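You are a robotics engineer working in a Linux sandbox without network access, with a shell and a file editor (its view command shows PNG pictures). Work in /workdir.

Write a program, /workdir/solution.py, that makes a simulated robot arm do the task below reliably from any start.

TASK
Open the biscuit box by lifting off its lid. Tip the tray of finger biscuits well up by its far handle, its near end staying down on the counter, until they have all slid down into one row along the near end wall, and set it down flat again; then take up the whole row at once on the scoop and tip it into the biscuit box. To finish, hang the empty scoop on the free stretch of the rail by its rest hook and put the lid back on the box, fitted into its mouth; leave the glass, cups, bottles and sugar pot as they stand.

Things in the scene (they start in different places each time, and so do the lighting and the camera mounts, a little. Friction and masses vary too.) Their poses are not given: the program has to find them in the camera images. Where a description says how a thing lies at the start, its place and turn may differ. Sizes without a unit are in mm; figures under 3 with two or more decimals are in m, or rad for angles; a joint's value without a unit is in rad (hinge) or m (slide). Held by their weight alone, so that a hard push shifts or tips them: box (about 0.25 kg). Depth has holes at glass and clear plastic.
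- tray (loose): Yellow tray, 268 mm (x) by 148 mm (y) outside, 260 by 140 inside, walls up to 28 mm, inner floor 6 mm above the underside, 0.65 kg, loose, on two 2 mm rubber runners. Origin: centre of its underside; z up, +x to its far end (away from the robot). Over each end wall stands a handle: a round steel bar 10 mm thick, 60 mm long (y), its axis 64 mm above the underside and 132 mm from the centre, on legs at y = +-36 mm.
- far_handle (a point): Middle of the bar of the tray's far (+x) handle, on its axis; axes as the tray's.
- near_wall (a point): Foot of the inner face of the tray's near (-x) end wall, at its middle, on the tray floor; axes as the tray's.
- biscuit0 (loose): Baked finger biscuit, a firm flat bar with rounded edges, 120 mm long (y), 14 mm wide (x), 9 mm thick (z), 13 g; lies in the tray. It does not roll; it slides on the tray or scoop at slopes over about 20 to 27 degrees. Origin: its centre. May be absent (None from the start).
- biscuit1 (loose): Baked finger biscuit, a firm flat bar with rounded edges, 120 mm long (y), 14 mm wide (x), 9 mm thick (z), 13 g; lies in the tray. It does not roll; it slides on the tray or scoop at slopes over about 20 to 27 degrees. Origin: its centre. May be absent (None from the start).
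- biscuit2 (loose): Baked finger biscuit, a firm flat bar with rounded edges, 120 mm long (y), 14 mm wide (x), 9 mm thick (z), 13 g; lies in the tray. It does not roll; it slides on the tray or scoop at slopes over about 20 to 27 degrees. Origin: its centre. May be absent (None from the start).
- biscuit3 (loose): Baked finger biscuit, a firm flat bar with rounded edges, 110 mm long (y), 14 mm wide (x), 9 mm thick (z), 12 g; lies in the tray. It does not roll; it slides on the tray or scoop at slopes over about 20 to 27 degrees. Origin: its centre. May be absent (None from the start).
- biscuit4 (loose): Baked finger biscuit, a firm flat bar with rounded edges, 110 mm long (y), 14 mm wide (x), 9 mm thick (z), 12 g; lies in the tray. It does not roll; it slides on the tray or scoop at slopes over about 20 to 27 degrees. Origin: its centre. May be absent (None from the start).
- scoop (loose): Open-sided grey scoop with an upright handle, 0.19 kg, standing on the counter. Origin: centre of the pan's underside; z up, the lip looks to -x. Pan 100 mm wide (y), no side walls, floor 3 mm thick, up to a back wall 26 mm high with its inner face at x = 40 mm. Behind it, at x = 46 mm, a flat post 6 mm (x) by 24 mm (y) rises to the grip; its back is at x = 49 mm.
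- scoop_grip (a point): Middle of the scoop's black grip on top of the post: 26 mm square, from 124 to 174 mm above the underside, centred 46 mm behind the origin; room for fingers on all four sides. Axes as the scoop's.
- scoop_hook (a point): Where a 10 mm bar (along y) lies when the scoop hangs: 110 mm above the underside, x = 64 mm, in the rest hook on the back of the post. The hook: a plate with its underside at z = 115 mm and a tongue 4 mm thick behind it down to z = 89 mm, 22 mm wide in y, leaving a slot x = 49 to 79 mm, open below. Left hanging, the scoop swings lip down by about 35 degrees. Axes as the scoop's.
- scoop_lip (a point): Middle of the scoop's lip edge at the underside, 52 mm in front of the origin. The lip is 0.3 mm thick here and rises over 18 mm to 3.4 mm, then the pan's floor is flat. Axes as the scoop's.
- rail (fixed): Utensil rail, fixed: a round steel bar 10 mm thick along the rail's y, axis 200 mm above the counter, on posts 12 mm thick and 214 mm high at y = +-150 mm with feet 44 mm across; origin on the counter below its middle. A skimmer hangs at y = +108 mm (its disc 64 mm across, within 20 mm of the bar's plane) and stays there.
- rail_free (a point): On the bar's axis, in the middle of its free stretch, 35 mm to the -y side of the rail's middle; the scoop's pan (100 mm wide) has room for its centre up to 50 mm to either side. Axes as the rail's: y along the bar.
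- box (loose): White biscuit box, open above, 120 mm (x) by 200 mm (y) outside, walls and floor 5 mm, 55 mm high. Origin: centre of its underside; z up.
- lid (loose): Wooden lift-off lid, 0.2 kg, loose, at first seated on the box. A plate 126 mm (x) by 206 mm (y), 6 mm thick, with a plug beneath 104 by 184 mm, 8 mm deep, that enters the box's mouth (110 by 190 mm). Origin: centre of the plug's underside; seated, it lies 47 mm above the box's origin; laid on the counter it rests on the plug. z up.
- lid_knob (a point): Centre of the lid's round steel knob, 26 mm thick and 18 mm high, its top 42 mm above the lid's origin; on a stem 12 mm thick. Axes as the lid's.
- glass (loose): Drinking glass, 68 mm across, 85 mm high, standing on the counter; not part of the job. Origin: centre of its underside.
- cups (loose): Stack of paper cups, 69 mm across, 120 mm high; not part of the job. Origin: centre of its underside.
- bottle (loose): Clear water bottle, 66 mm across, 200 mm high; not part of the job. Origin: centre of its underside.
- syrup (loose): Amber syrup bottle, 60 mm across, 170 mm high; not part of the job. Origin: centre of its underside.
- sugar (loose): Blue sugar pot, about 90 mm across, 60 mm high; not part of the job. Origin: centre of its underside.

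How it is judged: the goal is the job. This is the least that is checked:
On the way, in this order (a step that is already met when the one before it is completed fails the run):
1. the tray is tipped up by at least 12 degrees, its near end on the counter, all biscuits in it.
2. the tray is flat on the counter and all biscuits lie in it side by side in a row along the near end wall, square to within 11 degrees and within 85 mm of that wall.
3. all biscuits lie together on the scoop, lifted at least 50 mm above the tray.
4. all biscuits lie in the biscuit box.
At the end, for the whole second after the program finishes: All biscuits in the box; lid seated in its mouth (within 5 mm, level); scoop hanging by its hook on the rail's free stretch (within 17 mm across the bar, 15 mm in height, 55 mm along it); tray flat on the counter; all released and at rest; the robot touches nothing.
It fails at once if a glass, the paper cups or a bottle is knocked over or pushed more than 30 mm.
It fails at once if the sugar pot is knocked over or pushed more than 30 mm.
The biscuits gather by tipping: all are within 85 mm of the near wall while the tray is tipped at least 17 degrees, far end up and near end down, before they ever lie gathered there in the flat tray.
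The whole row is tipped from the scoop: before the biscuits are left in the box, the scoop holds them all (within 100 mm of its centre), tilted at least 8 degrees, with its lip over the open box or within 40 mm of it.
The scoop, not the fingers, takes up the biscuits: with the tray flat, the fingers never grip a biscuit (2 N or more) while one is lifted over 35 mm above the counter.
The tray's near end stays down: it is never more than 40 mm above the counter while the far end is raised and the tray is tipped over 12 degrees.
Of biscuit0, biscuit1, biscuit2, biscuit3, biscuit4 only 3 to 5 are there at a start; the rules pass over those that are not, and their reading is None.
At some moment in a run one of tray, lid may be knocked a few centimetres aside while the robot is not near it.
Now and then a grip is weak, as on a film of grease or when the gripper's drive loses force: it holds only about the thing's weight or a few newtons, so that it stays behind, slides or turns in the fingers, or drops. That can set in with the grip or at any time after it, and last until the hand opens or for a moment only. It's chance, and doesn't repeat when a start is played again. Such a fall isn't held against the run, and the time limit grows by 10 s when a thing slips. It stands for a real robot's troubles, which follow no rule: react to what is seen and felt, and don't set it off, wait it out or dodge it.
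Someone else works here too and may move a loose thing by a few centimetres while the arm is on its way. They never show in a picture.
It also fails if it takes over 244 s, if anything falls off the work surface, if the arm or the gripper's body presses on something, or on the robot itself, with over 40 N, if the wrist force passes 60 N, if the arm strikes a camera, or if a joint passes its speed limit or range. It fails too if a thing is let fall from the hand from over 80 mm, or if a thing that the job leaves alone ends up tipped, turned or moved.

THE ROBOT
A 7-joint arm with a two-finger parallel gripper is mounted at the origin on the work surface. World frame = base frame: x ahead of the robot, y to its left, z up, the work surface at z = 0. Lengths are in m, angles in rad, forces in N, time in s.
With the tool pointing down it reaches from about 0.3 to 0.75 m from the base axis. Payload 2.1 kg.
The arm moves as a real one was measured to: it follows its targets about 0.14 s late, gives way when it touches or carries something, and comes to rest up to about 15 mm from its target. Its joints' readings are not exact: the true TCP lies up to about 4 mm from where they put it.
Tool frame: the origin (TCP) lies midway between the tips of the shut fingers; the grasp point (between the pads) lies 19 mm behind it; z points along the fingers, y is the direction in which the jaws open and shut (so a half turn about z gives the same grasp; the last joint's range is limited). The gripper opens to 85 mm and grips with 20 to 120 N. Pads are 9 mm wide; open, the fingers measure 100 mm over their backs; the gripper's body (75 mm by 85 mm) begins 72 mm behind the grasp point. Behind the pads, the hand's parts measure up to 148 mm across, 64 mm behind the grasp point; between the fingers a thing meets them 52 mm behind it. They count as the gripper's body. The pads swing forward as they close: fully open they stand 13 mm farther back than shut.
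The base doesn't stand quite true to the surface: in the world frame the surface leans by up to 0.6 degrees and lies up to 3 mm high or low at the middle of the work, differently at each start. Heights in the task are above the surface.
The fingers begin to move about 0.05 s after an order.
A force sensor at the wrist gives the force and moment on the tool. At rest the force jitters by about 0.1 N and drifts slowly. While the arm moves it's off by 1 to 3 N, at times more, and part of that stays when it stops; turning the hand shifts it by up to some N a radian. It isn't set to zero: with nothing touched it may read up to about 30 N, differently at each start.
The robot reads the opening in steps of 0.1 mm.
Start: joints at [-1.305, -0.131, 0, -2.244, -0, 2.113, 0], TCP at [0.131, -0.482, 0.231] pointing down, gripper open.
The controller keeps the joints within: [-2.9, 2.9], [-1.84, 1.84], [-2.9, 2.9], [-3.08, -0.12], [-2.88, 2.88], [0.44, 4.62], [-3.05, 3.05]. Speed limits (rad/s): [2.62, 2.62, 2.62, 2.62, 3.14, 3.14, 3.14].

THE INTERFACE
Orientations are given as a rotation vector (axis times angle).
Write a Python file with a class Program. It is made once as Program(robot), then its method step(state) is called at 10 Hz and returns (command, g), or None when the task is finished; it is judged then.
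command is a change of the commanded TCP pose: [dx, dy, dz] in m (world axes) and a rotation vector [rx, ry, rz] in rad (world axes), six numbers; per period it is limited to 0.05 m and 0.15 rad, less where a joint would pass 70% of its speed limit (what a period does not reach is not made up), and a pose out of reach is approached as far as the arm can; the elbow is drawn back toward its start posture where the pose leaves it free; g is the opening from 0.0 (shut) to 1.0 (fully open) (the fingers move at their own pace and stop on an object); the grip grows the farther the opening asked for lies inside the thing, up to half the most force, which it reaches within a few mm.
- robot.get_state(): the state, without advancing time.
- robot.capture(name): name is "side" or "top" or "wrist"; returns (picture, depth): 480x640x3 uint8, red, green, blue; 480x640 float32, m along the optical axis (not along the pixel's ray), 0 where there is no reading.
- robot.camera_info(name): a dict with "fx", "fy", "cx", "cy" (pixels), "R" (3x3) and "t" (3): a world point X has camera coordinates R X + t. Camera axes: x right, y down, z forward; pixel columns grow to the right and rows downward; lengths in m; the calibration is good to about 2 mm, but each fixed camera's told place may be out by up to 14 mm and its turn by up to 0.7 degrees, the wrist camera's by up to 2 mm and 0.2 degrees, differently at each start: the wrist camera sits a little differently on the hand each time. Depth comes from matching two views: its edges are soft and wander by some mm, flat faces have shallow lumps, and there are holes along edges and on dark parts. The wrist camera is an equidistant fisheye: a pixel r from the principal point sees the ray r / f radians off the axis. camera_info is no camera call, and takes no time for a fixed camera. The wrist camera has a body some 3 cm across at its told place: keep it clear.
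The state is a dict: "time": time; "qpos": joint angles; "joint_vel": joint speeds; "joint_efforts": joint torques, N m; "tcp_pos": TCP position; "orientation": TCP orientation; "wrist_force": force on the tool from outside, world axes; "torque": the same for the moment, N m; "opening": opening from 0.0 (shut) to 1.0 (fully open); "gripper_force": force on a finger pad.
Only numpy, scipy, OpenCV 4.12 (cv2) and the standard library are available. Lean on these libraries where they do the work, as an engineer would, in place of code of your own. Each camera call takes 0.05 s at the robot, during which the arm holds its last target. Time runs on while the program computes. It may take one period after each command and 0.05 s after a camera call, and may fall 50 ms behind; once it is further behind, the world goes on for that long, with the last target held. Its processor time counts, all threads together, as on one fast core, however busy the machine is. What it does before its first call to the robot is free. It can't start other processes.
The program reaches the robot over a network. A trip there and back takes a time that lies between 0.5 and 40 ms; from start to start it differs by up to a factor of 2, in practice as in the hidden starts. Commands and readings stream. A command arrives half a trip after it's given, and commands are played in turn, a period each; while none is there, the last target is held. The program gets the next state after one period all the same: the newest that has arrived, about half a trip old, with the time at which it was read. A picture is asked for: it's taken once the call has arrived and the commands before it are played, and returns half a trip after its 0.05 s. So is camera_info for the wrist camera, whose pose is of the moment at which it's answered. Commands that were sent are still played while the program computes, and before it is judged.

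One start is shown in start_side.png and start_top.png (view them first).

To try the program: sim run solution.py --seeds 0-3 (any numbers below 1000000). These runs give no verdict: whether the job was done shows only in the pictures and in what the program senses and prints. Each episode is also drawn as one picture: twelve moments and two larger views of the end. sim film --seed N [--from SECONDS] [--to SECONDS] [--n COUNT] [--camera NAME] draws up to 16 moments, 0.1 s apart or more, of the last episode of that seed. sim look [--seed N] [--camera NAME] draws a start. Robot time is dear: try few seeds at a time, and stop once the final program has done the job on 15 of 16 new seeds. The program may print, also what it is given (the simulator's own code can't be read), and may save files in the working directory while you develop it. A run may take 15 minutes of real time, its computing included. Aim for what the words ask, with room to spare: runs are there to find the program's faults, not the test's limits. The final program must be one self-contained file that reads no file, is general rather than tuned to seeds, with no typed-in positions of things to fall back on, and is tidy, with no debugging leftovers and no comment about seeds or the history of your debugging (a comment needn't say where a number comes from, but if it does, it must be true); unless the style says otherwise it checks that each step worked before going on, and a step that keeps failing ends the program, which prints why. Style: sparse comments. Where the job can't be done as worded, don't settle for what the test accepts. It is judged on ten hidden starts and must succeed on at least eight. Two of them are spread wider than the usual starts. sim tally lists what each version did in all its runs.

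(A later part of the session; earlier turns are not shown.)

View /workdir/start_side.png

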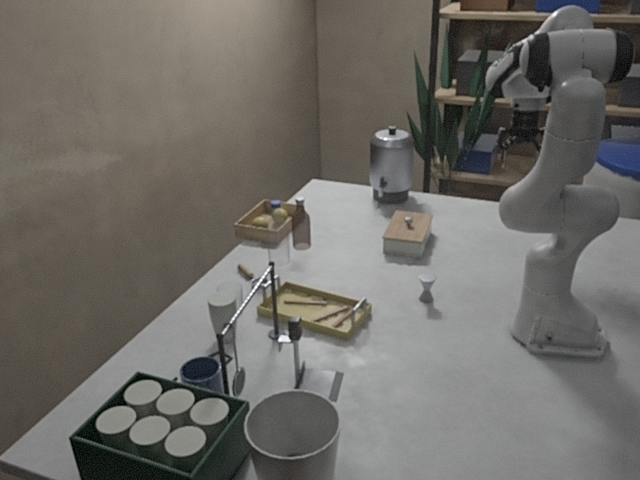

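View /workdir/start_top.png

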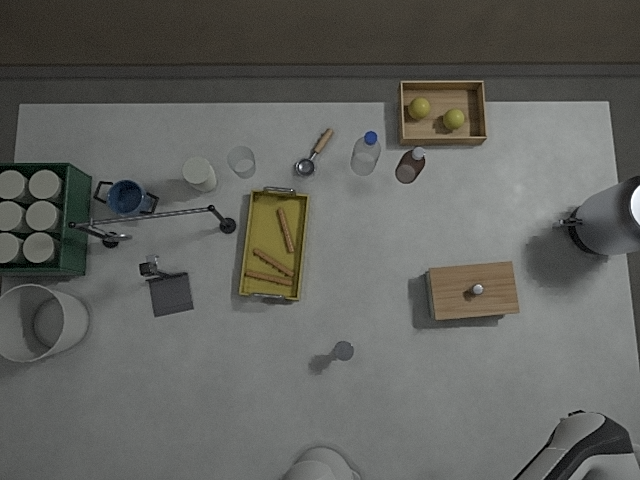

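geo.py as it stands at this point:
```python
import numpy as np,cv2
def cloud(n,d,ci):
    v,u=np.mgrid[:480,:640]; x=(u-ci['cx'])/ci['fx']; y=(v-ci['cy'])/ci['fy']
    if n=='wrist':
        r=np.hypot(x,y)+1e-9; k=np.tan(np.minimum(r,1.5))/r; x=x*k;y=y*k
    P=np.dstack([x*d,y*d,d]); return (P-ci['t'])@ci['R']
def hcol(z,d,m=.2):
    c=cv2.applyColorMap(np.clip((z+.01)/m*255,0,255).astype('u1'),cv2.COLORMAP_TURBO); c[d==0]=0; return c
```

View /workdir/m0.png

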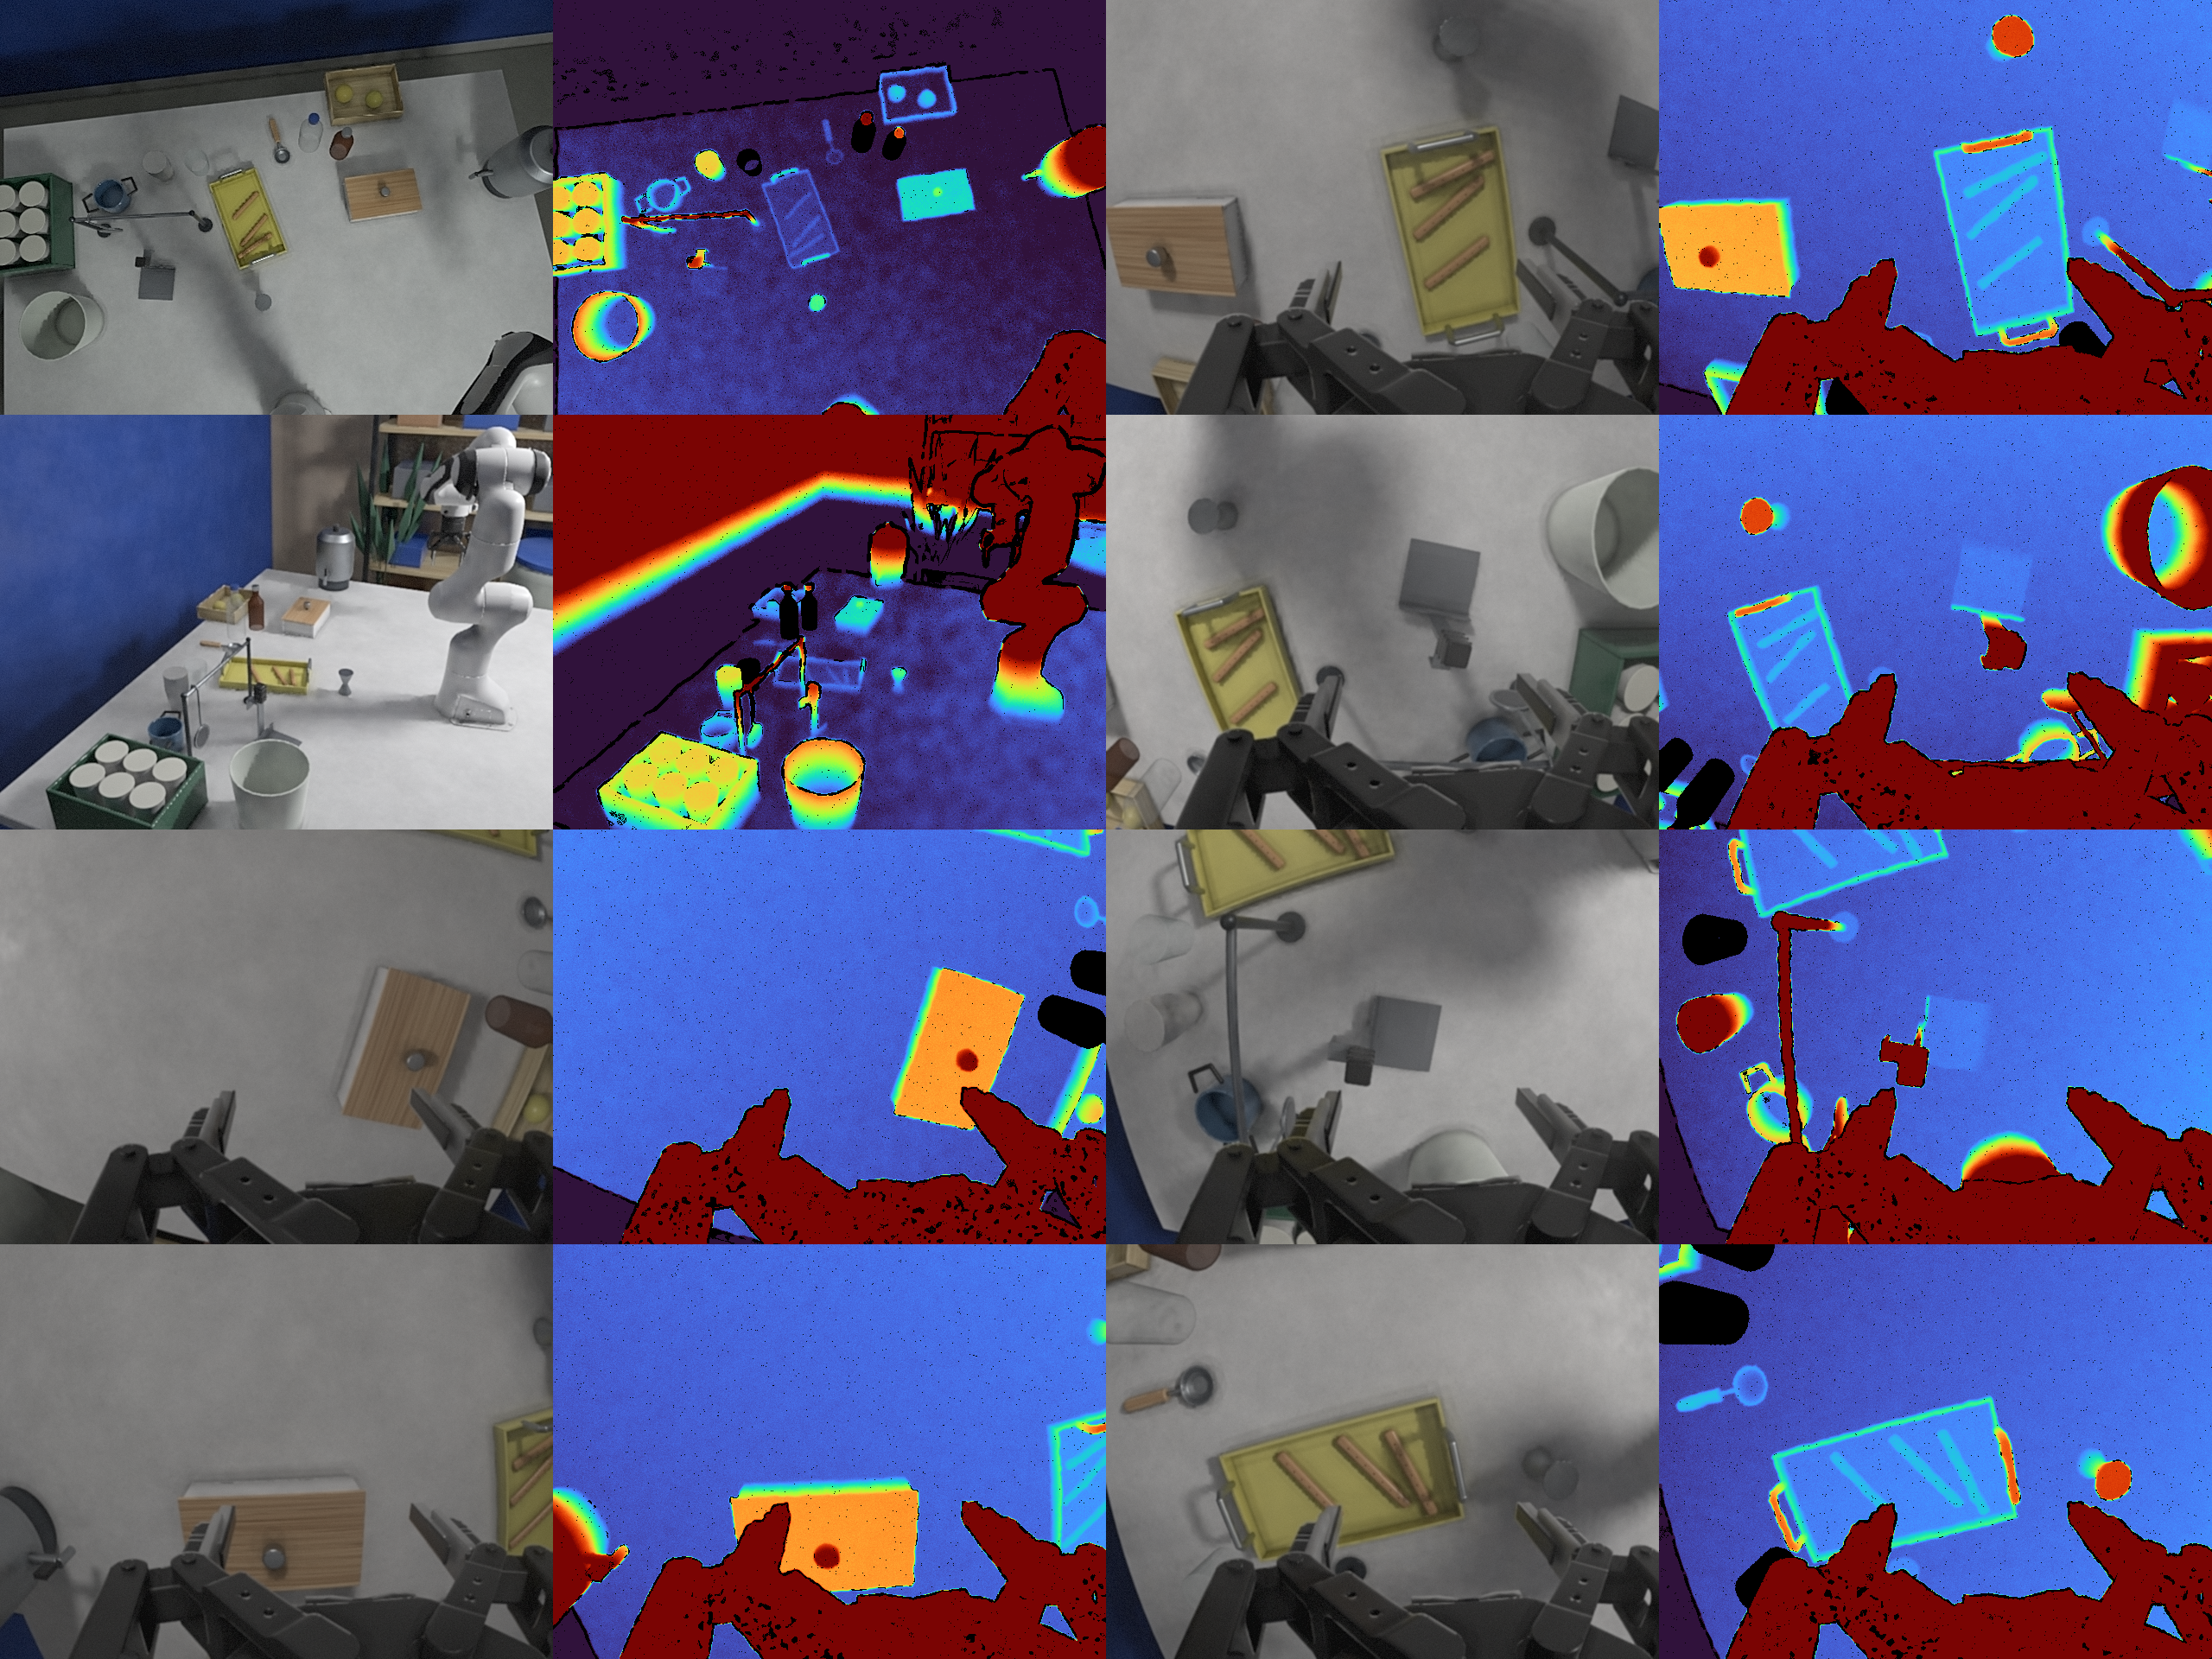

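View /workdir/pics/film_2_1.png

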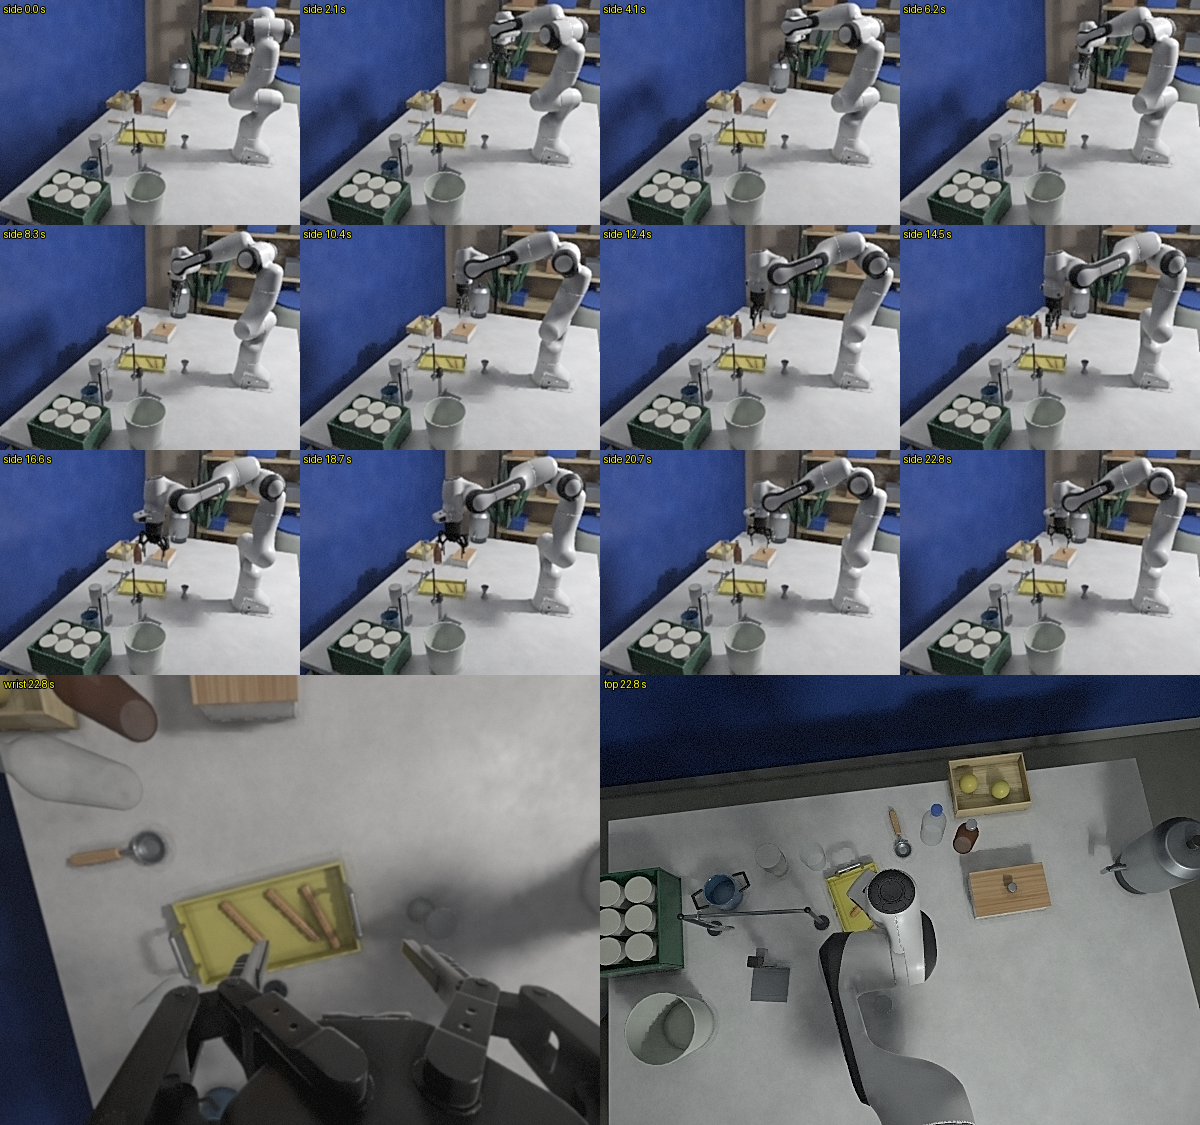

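```bash
cd /workdir; cat > a.py <<'E'
import pickle,glob
from geo import *
np.set_printoptions(precision=4,suppress=True,linewidth=160)
out=[]
for k,f in enumerate(sorted(glob.glob('d/probe*'))):
  caps,log=pickle.load(open(f,'rb'))
  for j,(n,im,d,ci,st) in enumerate(caps):
    P=cloud(n,d,ci); ok=(d>0)&(abs(P[...,2])<.02)&(P[...,0]<.85)&(P[...,0]>.1)&(abs(P[...,1])<.7)
    Q=P[ok][::5]; A=np.c_[Q[:,:2]-[.5,0],np.ones(len(Q))]; w=np.ones(len(Q),bool)
    for it in range(6):
      c=np.linalg.lstsq(A[w],Q[w,2],rcond=None)[0]; r=Q[:,2]-A@c; w=abs(r)<2.5*r[w].std()
    h=P[...,2]-((P[...,:2]-[.5,0])@c[:2]+c[2])
    m=(d>0.2)&(h>.07)&(h<.1)&(P[...,0]<.42)&(P[...,0]>.2)&(abs(P[...,1])<.12)
    m2=(d>0.2)&(h>.05)&(h<.07)&(im[...,0]>1.25*im[...,2].astype(float))
    print(n,c,r[w].std().round(4),'jig',np.median(P[m],0) if m.sum()>30 else '', 'lid h',np.median(h[m2]) if m2.sum()>300 else '')
    if j in(0,5,7): out.append(hcol(h,d,.02))
cv2.imwrite('m.png',np.vstack([np.hstack(out[:3]),np.hstack(out[3:])]))
for st,p,r in log[36:72:2]: print(round(st['time'],2),(st['tcp_pos']-p)*1e3,st['wrist_force'],st['torque'])
E
python3 a.py
```

View /workdir/m.png

```text
top [-0.0104  0.0097 -0.0054] 0.0028 jig [0.3157 0.0668 0.0702] lid h 0.06014229022048047
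side [-0.0127 -0.0026 -0.0038] 0.0028 jig [0.3157 0.0554 0.0704] lid h 0.05857255791479297
wrist [-0.0035  0.0027  0.0045] 0.0008 jig  lid h 
wrist [-0.0063  0.0055  0.003 ] 0.0009 jig  lid h 0.061016712135974566
wrist [-0.0066  0.0058  0.0031] 0.0008 jig  lid h 0.06109005797441706
wrist [-0.0101  0.0063  0.001 ] 0.0009 jig [0.3254 0.0567 0.075 ] lid h 0.06104761491548909
wrist [-0.0134  0.0032 -0.0006] 0.0009 jig [0.323  0.0563 0.074 ] lid h 
wrist [-0.0143  0.004  -0.0008] 0.0009 jig  lid h 
wrist [-0.0114  0.0058  0.001 ] 0.0008 jig [0.3261 0.0582 0.0753] lid h 
top [0.0036 0.0106 0.007 ] 0.0027 jig [0.3299 0.0095 0.0795] lid h 0.06088614360062526
side [ 0.0127  0.0109 -0.0033] 0.0028 jig [0.3372 0.0251 0.0672] lid h 0.0610773154259862
wrist [0.0087 0.0119 0.004 ] 0.0008 jig  lid h 
wrist [0.0057 0.0149 0.0016] 0.0009 jig  lid h 
wrist [0.0026 0.0155 0.0017] 0.0008 jig [0.3282 0.0007 0.0732] lid h 
wrist [-0.001   0.016  -0.0011] 0.0009 jig [0.3246 0.0092 0.0713] lid h 0.060860589143770606
wrist [-0.0043  0.0129 -0.0034] 0.0009 jig [0.3219 0.0088 0.0694] lid h 0.061110471391575764
wrist [-0.0067  0.0104 -0.0028] 0.0009 jig  lid h 0.06111016569124411
wrist [-0.0036  0.0124 -0.0011] 0.0008 jig [0.3233 0.0091 0.0718] lid h 
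3.81 [-2.6297  3.1448 -3.    ] [ -0.6026  -6.1881 -23.4986] [ 0.1199 -0.3366  0.0928]
4.01 [-2.8833  4.2902 -0.889 ] [ -0.3085  -6.0376 -23.5974] [ 0.0979 -0.3334  0.0915]
4.21 [-3.642   6.0654  1.5902] [ -0.8619  -5.8166 -23.2478] [ 0.139  -0.3386  0.0763]
4.41 [-4.6804  6.3712  3.9618] [ -1.1049  -6.155  -23.568 ] [ 0.1526 -0.3166  0.082 ]
4.61 [-3.9051  5.3798  6.0362] [ -0.4367  -6.7536 -23.0364] [ 0.2    -0.3164  0.0773]
4.81 [-2.5956  4.4295  7.5936] [ -0.0005  -5.4476 -23.9035] [ 0.2515 -0.2781  0.0768]
5.01 [-1.934   3.9619  7.8968] [ -0.5923  -6.42   -24.4337] [ 0.2895 -0.2381  0.0606]
5.21 [-1.831   3.9392  7.5758] [ -0.6244  -6.2856 -24.4006] [ 0.3195 -0.1897  0.0413]
5.41 [-1.6911  3.9853  7.1058] [ -1.273   -5.0105 -23.7664] [ 0.3593 -0.1369  0.0356]
5.61 [-1.3992  4.0039  6.295 ] [ -0.9457  -5.2874 -23.3736] [ 0.3784 -0.085   0.0247]
5.81 [-0.9576  4.0133  5.1067] [ -0.5347  -5.552  -24.1416] [ 0.3907 -0.0414  0.0212]
6.01 [-0.3705  4.0246  3.6065] [ -0.8387  -5.7184 -23.8421] [ 0.387  -0.0094  0.0126]
6.21 [0.3401 4.0381 1.7969] [ -0.704   -5.5592 -23.7564] [ 0.4002  0.002  -0.0067]
6.41 [0.682  4.0522 1.022 ] [ -0.6564  -5.8347 -23.7416] [0.4055 0.0186 0.0003]
6.61 [0.7186 4.0405 1.0364] [ -0.6697  -5.805  -23.7941] [0.3968 0.0247 0.0051]
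6.81 [0.7174 4.033  1.0413] [ -0.603   -5.8449 -23.6492] [0.4084 0.0177 0.0028]
7.01 [0.7147 4.0256 1.046 ] [ -0.6114  -5.7307 -23.6677] [ 0.4085  0.0326 -0.0068]
7.21 [0.7124 4.0274 1.0457] [ -0.6576  -5.7682 -23.6178] [0.4066 0.0427 0.0038]
```

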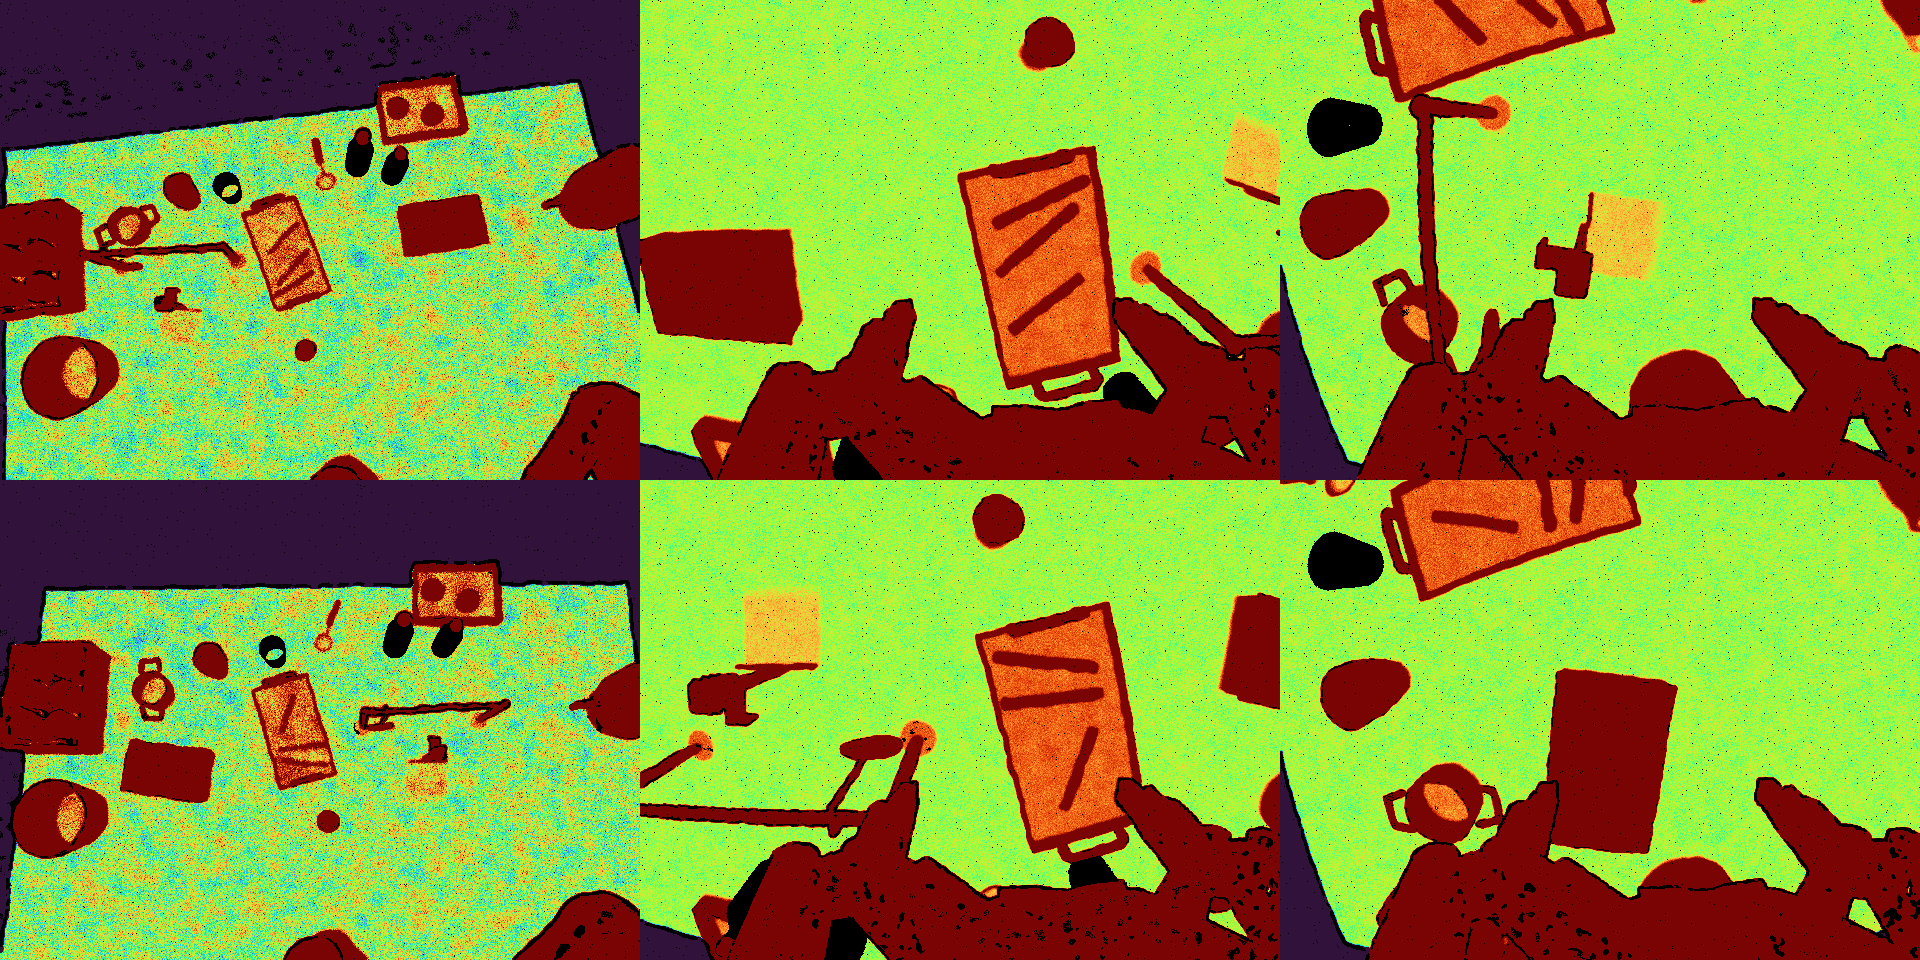

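```bash
cd /workdir; cat > p1.py <<'E'
"""Gather the biscuits by tipping the tray, scoop them into the box, hang the scoop, close the box."""
from collections import deque
from itertools import product

import cv2
import numpy as np
from scipy import ndimage
from scipy.optimize import least_squares
from scipy.spatial import cKDTree
from scipy.spatial.transform import Rotation

cv2.setNumThreads(1)
DEG = np.pi / 180
PERIOD = 0.1


class StepFailed(Exception):
    pass


def require(condition, why):
    if not condition:
        raise StepFailed(why)


# ---------------------------------------------------------------- poses (4x4)

def pose(x=0.0, y=0.0, z=0.0, yaw=0.0, pitch=0.0, roll=0.0):
    T = np.eye(4)
    T[:3, :3] = Rotation.from_euler("ZYX", [yaw, pitch, roll]).as_matrix()
    T[:3, 3] = x, y, z
    return T


def inv(T):
    return np.linalg.inv(T)


def apply(T, points):
    return np.asarray(points) @ T[:3, :3].T + T[:3, 3]


def yaw_of(T):
    return np.arctan2(T[1, 0], T[0, 0])


def tilt_of(T):
    return np.arccos(np.clip(T[2, 2], -1, 1))


def offset(start, end):
    """World shift and rotation vector that take `start` to `end`."""
    turn = Rotation.from_matrix(end[:3, :3] @ start[:3, :3].T)
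    return np.r_[end[:3, 3] - start[:3, 3], turn.as_rotvec()]


def moved(T, change):
    out = T.copy()
    out[:3, 3] += change[:3]
    out[:3, :3] = Rotation.from_rotvec(change[3:]).as_matrix() @ T[:3, :3]
    return out


def raised(T, dz):
    return pose(z=dz) @ T


def at_height(T, z):
    return raised(T, z - T[2, 3])


def pitched(angle, x, z):
    """A turn about the y axis through (x, z); a positive angle lifts the -x end."""
    return pose(x, 0, z, pitch=angle) @ pose(-x, 0, -z)


def facing_away(T):
    """Of the two poses of a symmetric thing, the one with +x away from the robot."""
    return T if T[0, 0] > 0 else T @ pose(yaw=np.pi)


DOWN = pose(roll=np.pi)


# ---------------------------------------------------------------- shapes

class Shape:
    """A union of blocks (x0, x1, y0, y1, z0, z1 in mm), each with an optional edge radius."""

    def __init__(self, *blocks):
        rows = np.array([tuple(b) + (0,) * (7 - len(b)) for b in blocks]) / 1000
        low, high, self.radius = rows[:, 0:6:2], rows[:, 1:6:2], rows[:, 6]
        self.centre = (low + high) / 2
        self.half = (high - low) / 2 - self.radius[:, None]
        self.low, self.high = low.min(0), high.max(0)
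        self.cell = 0.003
        self.origin = self.low - 0.015
        axes = [np.arange(a, b + 0.018, self.cell) for a, b in zip(self.origin, self.high)]
        grid = np.stack(np.meshgrid(*axes, indexing="ij"), -1)
        self.nearness = np.array([np.exp(-(self.distance(g.reshape(-1, 3)) / 0.006) ** 2)
                                  for g in grid], np.float32).reshape(grid.shape[:3])

    def distance(self, points):
        q = np.abs(points[:, None] - self.centre) - self.half
        outside = np.linalg.norm(np.maximum(q, 0), axis=2)
        return (outside + np.minimum(q.max(2), 0) - self.radius).min(1)

    def support(self, points, T, tolerance=0.003):
        return int((np.abs(self.distance(apply(inv(T), points))) < tolerance).sum())

    def search(self, points, poses):
        """The pose among `poses` that explains most of the points."""
        points = points[::len(points) // 400 + 1]
        poses = np.asarray(poses)
        local = (points - poses[:, None, :3, 3]) @ poses[:, :3, :3]
        cells = np.rint((local - self.origin) / self.cell).astype(int)
        cells = np.clip(cells, 0, np.array(self.nearness.shape) - 1)
        return poses[self.nearness[cells[..., 0], cells[..., 1], cells[..., 2]].sum(1).argmax()]

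    def refine(self, points, T, free=(0, 1, 5)):
        """Robust fit over the `free` components of a shift and turn in the shape's own axes."""
        def changed(values):
            change = np.zeros(6)
            change[list(free)] = values
            return moved(np.eye(4), change)

        for scale in (0.004, 0.0012):
            local = apply(inv(T), points)
            local = local[self.distance(local) < 5 * scale]
            require(len(local) > 20, "too little of it is in view")
            local = local[::len(local) // 1000 + 1]
            fit = least_squares(lambda v: self.distance(apply(inv(changed(v)), local)),
                                np.zeros(len(free)), loss="cauchy", f_scale=scale, max_nfev=15,
                                x_scale=np.array([.003, .003, .003, .03, .03, .03])[list(free)])
            T = T @ changed(fit.x)
        return T


def walls(x, y, thick, z0, z1):
    return [(-x, thick - x, -y, y, z0, z1), (x - thick, x, -y, y, z0, z1),
            (-x, x, -y, thick - y, z0, z1), (-x, x, y - thick, y, z0, z1)]


TRAY = Shape(*walls(134, 74, 4, 2, 28), (-134, 134, -74, 74, 0, 6),
             (127, 137, -36, 36, 59, 69, 5), (-137, -127, -36, 36, 59, 69, 5))
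BOX = Shape(*walls(60, 100, 5, 0, 55))
LID_EDGE = Shape(*walls(63, 103, 0, 14, 14))
SCOOP = Shape((-34, 43, -50, 50, -2, 3.4), (-50, -34, -50, 50, -2, 1.8), (40, 43, -50, 50, 0, 26),
              (43, 49, -12, 12, 0, 124), (33, 59, -13, 13, 124, 174),
              (49, 83, -11, 11, 115, 119), (79, 83, -11, 11, 89, 119))
RAIL = Shape((-5, 5, -150, 150, 195, 205, 5), (-6, 6, 144, 156, 0, 214, 6),
             (-6, 6, -156, -144, 0, 214, 6))


def poses_near(T, reach, turn, step=0.01, turn_step=5 * DEG):
    shifts = np.arange(-reach, reach + 1e-6, step)
    turns = np.array([pose(yaw=a) for a in np.arange(-turn, turn + 1e-6, turn_step)])
    out = np.tile(turns, (len(shifts) ** 2, 1, 1))
    out[:, :2, 3] = np.repeat(list(product(shifts, shifts)), len(turns), axis=0)
    return T @ out


def thinned(points, cell=0.003):
    keys = np.floor(points / cell).astype(np.int64) @ [1 << 40, 1 << 20, 1]
    return points[np.unique(keys, return_index=True)[1]]


def blobs(mask, least):
    count, labels, stats, _ = cv2.connectedComponentsWithStats(mask.astype(np.uint8))
    return [labels == i for i in range(1, count) if stats[i, cv2.CC_STAT_AREA] >= least]


def grown(mask, size):
    return cv2.dilate(mask.astype(np.uint8), np.ones((size, size), np.uint8)) > 0


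def rectangle(points):
    """Centre, heading of the long side, length and width of the rectangle round the points."""
    centre, (a, b), angle = cv2.minAreaRect(np.float32(points[:, :2]))
    return np.array(centre), angle * DEG + (0 if a > b else np.pi / 2), max(a, b), min(a, b)


def fit_plane(points):
    """Robust plane through roughly horizontal points, as a pose with z along its normal."""
    A = np.c_[points[:, :2], np.ones(len(points))]
    error = points[:, 2] - np.median(points[:, 2])
    for _ in range(6):
        keep = np.abs(error) <= 3 * np.median(np.abs(error))
        c = np.linalg.lstsq(A[keep], points[keep, 2], rcond=None)[0]
        error = points[:, 2] - A @ c
    return pose(z=c[2], pitch=-np.arctan(c[0]), roll=np.arctan(c[1]))


# ---------------------------------------------------------------- pictures

class View:
    """One picture as world points, with heights above the counter and colour classes."""

    def __init__(self, picture, depth, info, tcp=None):
        rows, cols = np.indices(depth.shape, np.float32)
        x, y = (cols - info["cx"]) / info["fx"], (rows - info["cy"]) / info["fy"]
        if tcp is not None:
            off_axis = np.hypot(x, y) + 1e-9
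            stretch = np.tan(off_axis) / off_axis
            x, y = x * stretch, y * stretch
        R = np.asarray(info["R"])
        self.tcp, self.eye = tcp, -R.T @ info["t"]
        self.rays = np.dstack([x, y, np.ones_like(x)]) @ R
        self.depth = cv2.medianBlur(depth, 3)
        self.points = self.eye + self.rays * self.depth[..., None]
        self.valid = self.depth > 0
        self.hand = np.zeros_like(self.valid)
        if tcp is not None:
            self.hand = grown(self.valid & ((self.points - tcp[:3, 3]) @ tcp[:3, 2] < 0.003), 13)
            self.valid &= ~self.hand

        colour = cv2.blur(picture.astype(np.float32), (3, 3)) + 1
        low = self.valid & (np.abs(self.points[..., 2]) < 0.03)
        counter = low & (colour[..., 2] > 0.7 * colour[..., 0])
        require(counter.sum() > 3000, "the counter is not in view")
        self.ground = fit_plane(self.points[counter][::23])
        self.height = (self.points - self.ground[:3, 3]) @ self.ground[:3, 2]
        red, green, blue = cv2.split(colour / np.median(colour[counter][::23], axis=0))
        self.brightness = green
        self.warmth = 1 - blue / red
        self.yellow = self.valid & (self.warmth > 0.3) & (green > 0.86 * red)
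        self.brown = (self.warmth > 0.2) & (green < 0.86 * red)

    def between(self, low, high):
        return self.valid & (self.height > low) & (self.height < high)

    def near(self, T, radius):
        return np.hypot(self.points[..., 0] - T[0, 3], self.points[..., 1] - T[1, 3]) < radius

    def standing(self, xy, yaw):
        return self.ground @ pose(*xy, yaw=yaw)

    def on_plane(self, mask, plane):
        rays, normal = self.rays[mask], plane[:3, 2]
        return self.eye + rays * ((plane[:3, 3] - self.eye) @ normal / (rays @ normal))[:, None]


def spot_tray(view):
    found = [rectangle(view.points[b]) for b in blobs(view.yellow & view.between(-0.01, 0.04), 1500)]
    require(found, "the tray is not in view")
    centre, heading, _, _ = max(found, key=lambda r: r[2] * r[3])
    return facing_away(view.standing(centre, heading))


def spot_lid(view):
    """The wooden rectangle of the lid's size that has a filled, flat top."""
    found = []
    for blob in blobs(view.brown & view.between(0.003, 0.10), 1500):
        points = view.points[blob]
        centre, heading, length, width = rectangle(points)
        rough = np.percentile(np.abs(apply(inv(fit_plane(points)), points)[:, 2]), 80)
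        found.append((abs(length - 0.206) + abs(width - 0.126) + 5 * rough, centre, heading))
    require(found, "the lid is not in view")
    misfit, centre, heading = min(found, key=lambda f: f[0])
    require(misfit < 0.08, "nothing in view has the lid's size")
    return facing_away(view.standing(centre, heading - np.pi / 2))


def spot_rail(view):
    high = view.between(0.17, 0.225)
    found = []
    for blob in blobs(grown(high, 9), 300):
        centre, heading, length, width = rectangle(view.points[blob & high])
        found.append((abs(length - 0.312) + width, centre, heading))
    require(found, "the rail is not in view")
    misfit, centre, heading = min(found, key=lambda f: f[0])
    require(misfit < 0.15, "nothing in view has the rail's size")
    return facing_away(view.standing(centre, heading - np.pi / 2))


def spot_scoop(view):
    """The scoop, known by a dark grip at the right height with a darker patch at its foot."""
    grips = view.between(0.15, 0.195) & (view.brightness < 0.7)
    floor = view.between(-0.01, 0.02) & (view.warmth < 0.2)
    floor_xy, shade = view.points[floor][:, :2], view.brightness[floor]
    found = []
    for blob in blobs(grips, 25):
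        centre, _, length, width = rectangle(view.points[blob])
        if length > 0.06 or width < 0.012:
            continue
        close = np.linalg.norm(floor_xy - centre, axis=1) < 0.14
        for yaw in np.arange(-180, 180, 10) * DEG:
            T = pose(*centre, yaw=yaw) @ pose(-0.046)
            size = np.abs((floor_xy[close] - T[:2, 3]) @ T[:2, :2] + [0.006, 0]).max(1)
            pan, rim = shade[close][size < 0.045], shade[close][(size > 0.053) & (size < 0.07)]
            if len(pan) > 500 and len(rim) > 200:
                found.append((rim.mean() - pan.mean() - pan.std(), T[:2, 3], yaw))
    require(found, "the scoop is not in view")
    return view.standing(*max(found, key=lambda f: f[0])[1:])


def locate(view, shape, mask, guess, least, name, reach=0.06, turn=25 * DEG):
    """Fit a shape that stands on the counter somewhere near `guess`."""
    points = thinned(view.points[mask & view.near(guess, np.hypot(*shape.high[:2]) + 1.5 * reach)])
    require(len(points) > least, f"the {name} is not where it was")
    start = view.standing(guess[:2, 3], yaw_of(guess))
    T = shape.refine(points, shape.search(points, poses_near(start, reach, turn)))
    require(shape.support(points, T) > least, f"the {name} is not where it was")
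    return T


def locate_tray(view, guess):
    mask = (grown(view.yellow, 5) & ~view.brown & view.between(0.017, 0.034))
    return locate(view, TRAY, mask, guess, 150, "tray")


def locate_box(view, guess):
    return locate(view, BOX, view.between(0.03, 0.06) & (view.warmth < 0.2), guess, 150, "box")


def locate_rail(view, guess):
    rail = locate(view, RAIL, view.between(0.12, 0.22), guess, 120, "rail", 0.04, 10 * DEG)
    local = apply(inv(rail), view.points[view.between(0.02, 0.18) & view.near(rail, 0.14)])
    hanging = local[(np.abs(local[:, 0]) < 0.02) & (np.abs(local[:, 1]) > 0.08), 1]
    return rail, (-1 if (hanging < 0).sum() > 3 * (hanging > 0).sum() + 100 else 1)


def locate_scoop(view, guess):
    """The upright scoop, on the counter or on something low."""
    top = view.between(0.16, 0.192) & view.near(guess @ pose(0.046), 0.09) & (view.brightness < 0.7)
    points = thinned(view.points[view.between(0.002, 0.19) & view.near(guess, 0.17)
                                 & (view.warmth < 0.25)])
    found = []
    for blob in blobs(top, 150):
        centre, _, length, _ = rectangle(view.points[blob])
        if length < 0.05:
            lift = np.percentile(view.height[blob], 70) - 0.174
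            starts = [view.standing(centre, yaw) @ pose(-0.046, 0, lift)
                      for yaw in np.arange(-180, 180, 6) * DEG]
            T = SCOOP.refine(points, SCOOP.search(points, starts), (0, 1, 2, 5))
            found.append((SCOOP.support(points, T), T))
    require(found, "the scoop does not stand where it was")
    support, T = max(found, key=lambda f: f[0])
    require(support > 400, "the scoop does not stand where it was")
    return T


def locate_lid(view, guess, region):
    """Fit the plate's plane from depth, then its outline from the colour edge."""
    found = blobs(view.brown & view.valid & region, 3000)
    require(found, "the lid is not where it was")
    plate = max(found, key=np.sum)
    plane = fit_plane(view.points[plate][::11])
    above = (view.points - plane[:3, 3]) @ plane[:3, 2]
    flat = plate & (np.abs(above) < 0.003)
    require(flat.sum() > 0.6 * plate.sum(), "the lid is not where it was")
    wood = grown(flat, 15) & (view.warmth > 0.5 * np.median(view.warmth[flat]))
    hidden = view.hand | grown(view.valid & (above > 0.008), 15)
    edge = wood & grown(~wood, 3) & ~grown(hidden, 5) & grown(view.valid & (above < -0.006), 15)
    points = view.on_plane(edge, plane)
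    require(len(points) > 150, "the lid's edge is not in view")
    centre = apply(inv(plane), guess[:3, 3])[:2]
    start = plane @ pose(*centre, -0.014, yaw_of(guess))
    lid = LID_EDGE.refine(points, LID_EDGE.search(points, poses_near(start, 0.06, 30 * DEG)))
    require(LID_EDGE.support(points, lid) > 0.6 * len(points), "the lid's outline does not fit")
    return lid


def locate_resting_lid(view, guess):
    return locate_lid(view, guess, view.between(0.008, 0.10) & view.near(guess, 0.19))


def biscuit_points(view, tray):
    """Points on the biscuits' tops, in the tray's axes."""
    local = apply(inv(tray), view.points[view.brown & view.valid])
    inside = (np.abs(local[:, 0]) < 0.131) & (np.abs(local[:, 1]) < 0.071)
    return local[inside & (local[:, 2] > 0.0105) & (local[:, 2] < 0.05)]
E
cat > t.py <<'E'
import pickle,glob,time
from p1 import *
np.set_printoptions(precision=1,suppress=True,linewidth=160)
def f(T): return np.r_[T[:3,3]*1e3,yaw_of(T)/DEG]
out=[]
for fn in sorted(glob.glob('d/probe*')):
  caps,log=pickle.load(open(fn,'rb'))
  n,im,d,ci,st=caps[0]; t=time.time(); v=View(im,d,ci); print('view',time.time()-t)
  G=dict(tray=spot_tray(v),lid=spot_lid(v),rail=spot_rail(v),scoop=spot_scoop(v)); print(time.time()-t,{k:f(T) for k,T in G.items()})
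  for j,(n,im,d,ci,st) in enumerate(caps):
    if j in(1,2): continue
    if j:
      T=moved(np.eye(4),np.r_[st['tcp_pos'],st['orientation']]); v=View(im,d,ci,T)
      for k,fu in dict(tray=locate_tray,lid=locate_resting_lid,rail=lambda *a:locate_rail(*a)[0],scoop=locate_scoop).items():
        t=time.time()
        try: print(j,k,f(fu(v,G[k])),round(time.time()-t,2))
        except StepFailed as e: pass
    if j in (0,5,8):
      o=im[...,::-1].copy(); o[v.yellow]=(0,255,255); o[v.brown]=(0,0,255); out.append(o)
cv2.imwrite('m.png',np.vstack([np.hstack(out[:3]),np.hstack(out[3:])]))
E
python3 t.py
```

View /workdir/m.png

```text
view 0.06630158424377441
0.19068002700805664 {'tray': array([568. ,  90.7,  -5.5,  13.6]), 'lid': array([ 577.3, -313. ,   -9.4,    1.4]), 'rail': array([575.2, 372.3,  -3. ,  -4.8]), 'scoop': array([413.6, 371.4,  -1.2, -10. ])}
3 tray [572.5  75.3   2.9  13.9] 0.08
3 lid [ 584.3 -323.3   47.7    1.2] 0.08
4 tray [574.7  75.2   3.1  13.3] 0.08
4 lid [ 585.4 -325.3   47.8    1. ] 0.05
5 tray [571.9  76.    0.7  13.4] 0.07
5 lid [ 583.1 -322.1   45.2    1.2] 0.05
5 rail [580.9 352.9   2.3  -5.1] 0.03
6 tray [569.9  73.2  -1.3  13.5] 0.09
6 rail [572.9 310.5  -0.6  -3.5] 0.03
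6 scoop [418.4 358.    1.3 -10.1] 0.06
7 tray [569.2  76.3  -1.5  13.7] 0.07
7 rail [576.  353.8  -0.5  -4.2] 0.03
7 scoop [418.2 360.3   1.5  -9.2] 0.09
8 tray [571.1  77.6   0.6  13.5] 0.07
view 0.027177095413208008
0.11082816123962402 {'tray': array([558.2,  98.5,   8.1,  15. ]), 'lid': array([451.9, 410.7,  11. ,  -8. ]), 'rail': array([ 575.1, -229.8,    4.7,    3.2]), 'scoop': array([ 434.9, -239.5,    4.2,    0. ])}
3 rail [ 568.8 -224.2   -1.4    3.1] 0.03
3 scoop [ 432.1 -237.8   -2.7   -1.3] 0.06
4 tray [550.4  98.9   3.3  15.9] 0.08
4 scoop [ 431.9 -235.4   -2.4   -1.3] 0.06
5 tray [546.4  99.8   0.4  16. ] 0.07
5 rail [ 567.2 -262.8   -5.4    3.8] 0.05
5 scoop [ 428.2 -235.3   -5.1   -1. ] 0.05
6 tray [546.9  97.2  -2.4  16. ] 0.08
6 lid [439.4 405.1  49.3  -7.9] 0.07
6 rail [ 549.8 -225.8   -6.5   -1.6] 0.03
7 tray [540.   97.7  -2.1  15.9] 0.07
7 lid [437.5 406.   49.   -8.2] 0.06
8 tray [543.4  99.5  -0.   16.1] 0.08
8 rail [ 561.9 -222.1   -4.     3.2] 0.03
```

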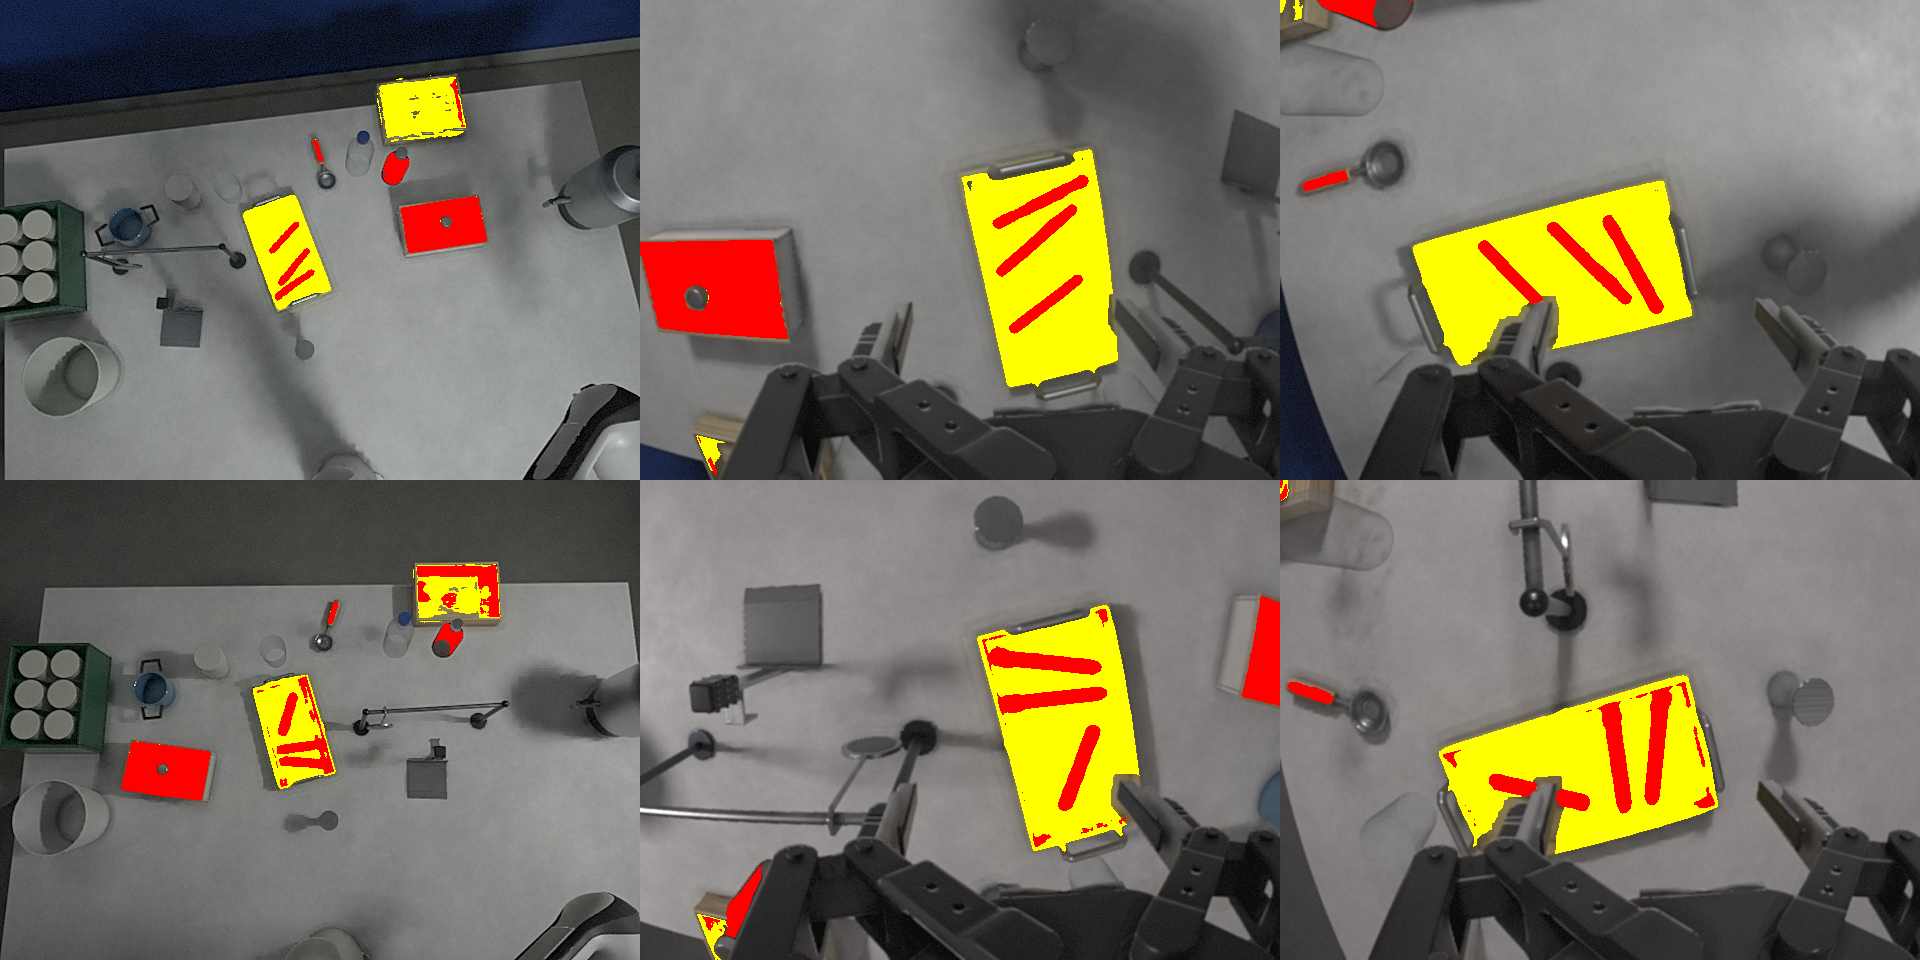

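```bash
cd /workdir; cat > t2.py <<'E'
import cv2,numpy as np
out=[]
for i in range(1,9):
  c=cv2.blur(cv2.imread(f'pics/look_{i}.png')[...,::-1].astype('f4'),(3,3))+1
  r,g,b=cv2.split(c/np.median(c[330:450,200:500].reshape(-1,3),axis=0))
  w=1-b/r; h=(g-b)/np.maximum(r-b,1e-3); m=w>.2; m[:60]=0
  print(np.histogram(h[m],np.arange(.2,1.2,.05))[0], np.percentile(w[m&(h<.55)],[5,50,95]).round(2),np.percentile(w[m&(h>.8)],[5,50,95]).round(2))
  o=cv2.applyColorMap(np.clip(h*255,0,255).astype('u1'),cv2.COLORMAP_TURBO); o[~m]=0; out.append(o[60:340,100:560])
cv2.imwrite('m.png',np.vstack([np.hstack(out[:4]),np.hstack(out[4:])]))
E
python3 t2.py
```

```text
[   0  117  375   64    0    0 4046  369  219 2435 2334  516  703 1180
 4007   74   11    0    0] [0.24 0.39 0.43] [0.28 0.52 0.58]
[   1  137  223   20    6   16 4534 1126 3424  925  711 5122  249  179
  131    0    0    0    0] [0.25 0.4  0.45] [0.39 0.5  0.58]
[   6  134   61   20   20 1065 3876 2823 2062 1424 3535  169  244  151
  158    0    0    0    0] [0.23 0.35 0.46] [0.38 0.47 0.56]
[   7  179   71    3    4   15 1116 3026  681 1901 2438 1712 3854  243
  170  142    0    0    0] [0.22 0.35 0.39] [0.34 0.53 0.62]
[   8  146   46   17    4   27 2873 5794  568  475 1326 4017  263  136
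  135    1    0    0    0] [0.23 0.31 0.42] [0.41 0.49 0.54]
[   0   31  160   39   26  365 5836 2515  435  402  623 2688 2615  103
   71    0    0    0    0] [0.22 0.3  0.43] [0.37 0.5  0.51]
[  26  194   37    3   37 2584 5770  671  396  399  504 1212 3921  114
   92    0    0    0    0] [0.24 0.32 0.46] [0.27 0.53 0.63]
[   3  133   59  312 1698 2859 1523 3029 1527  382  326  433 1211 4147
  109    0    1    1    2] [0.2  0.32 0.46] [0.27 0.51 0.65]
```

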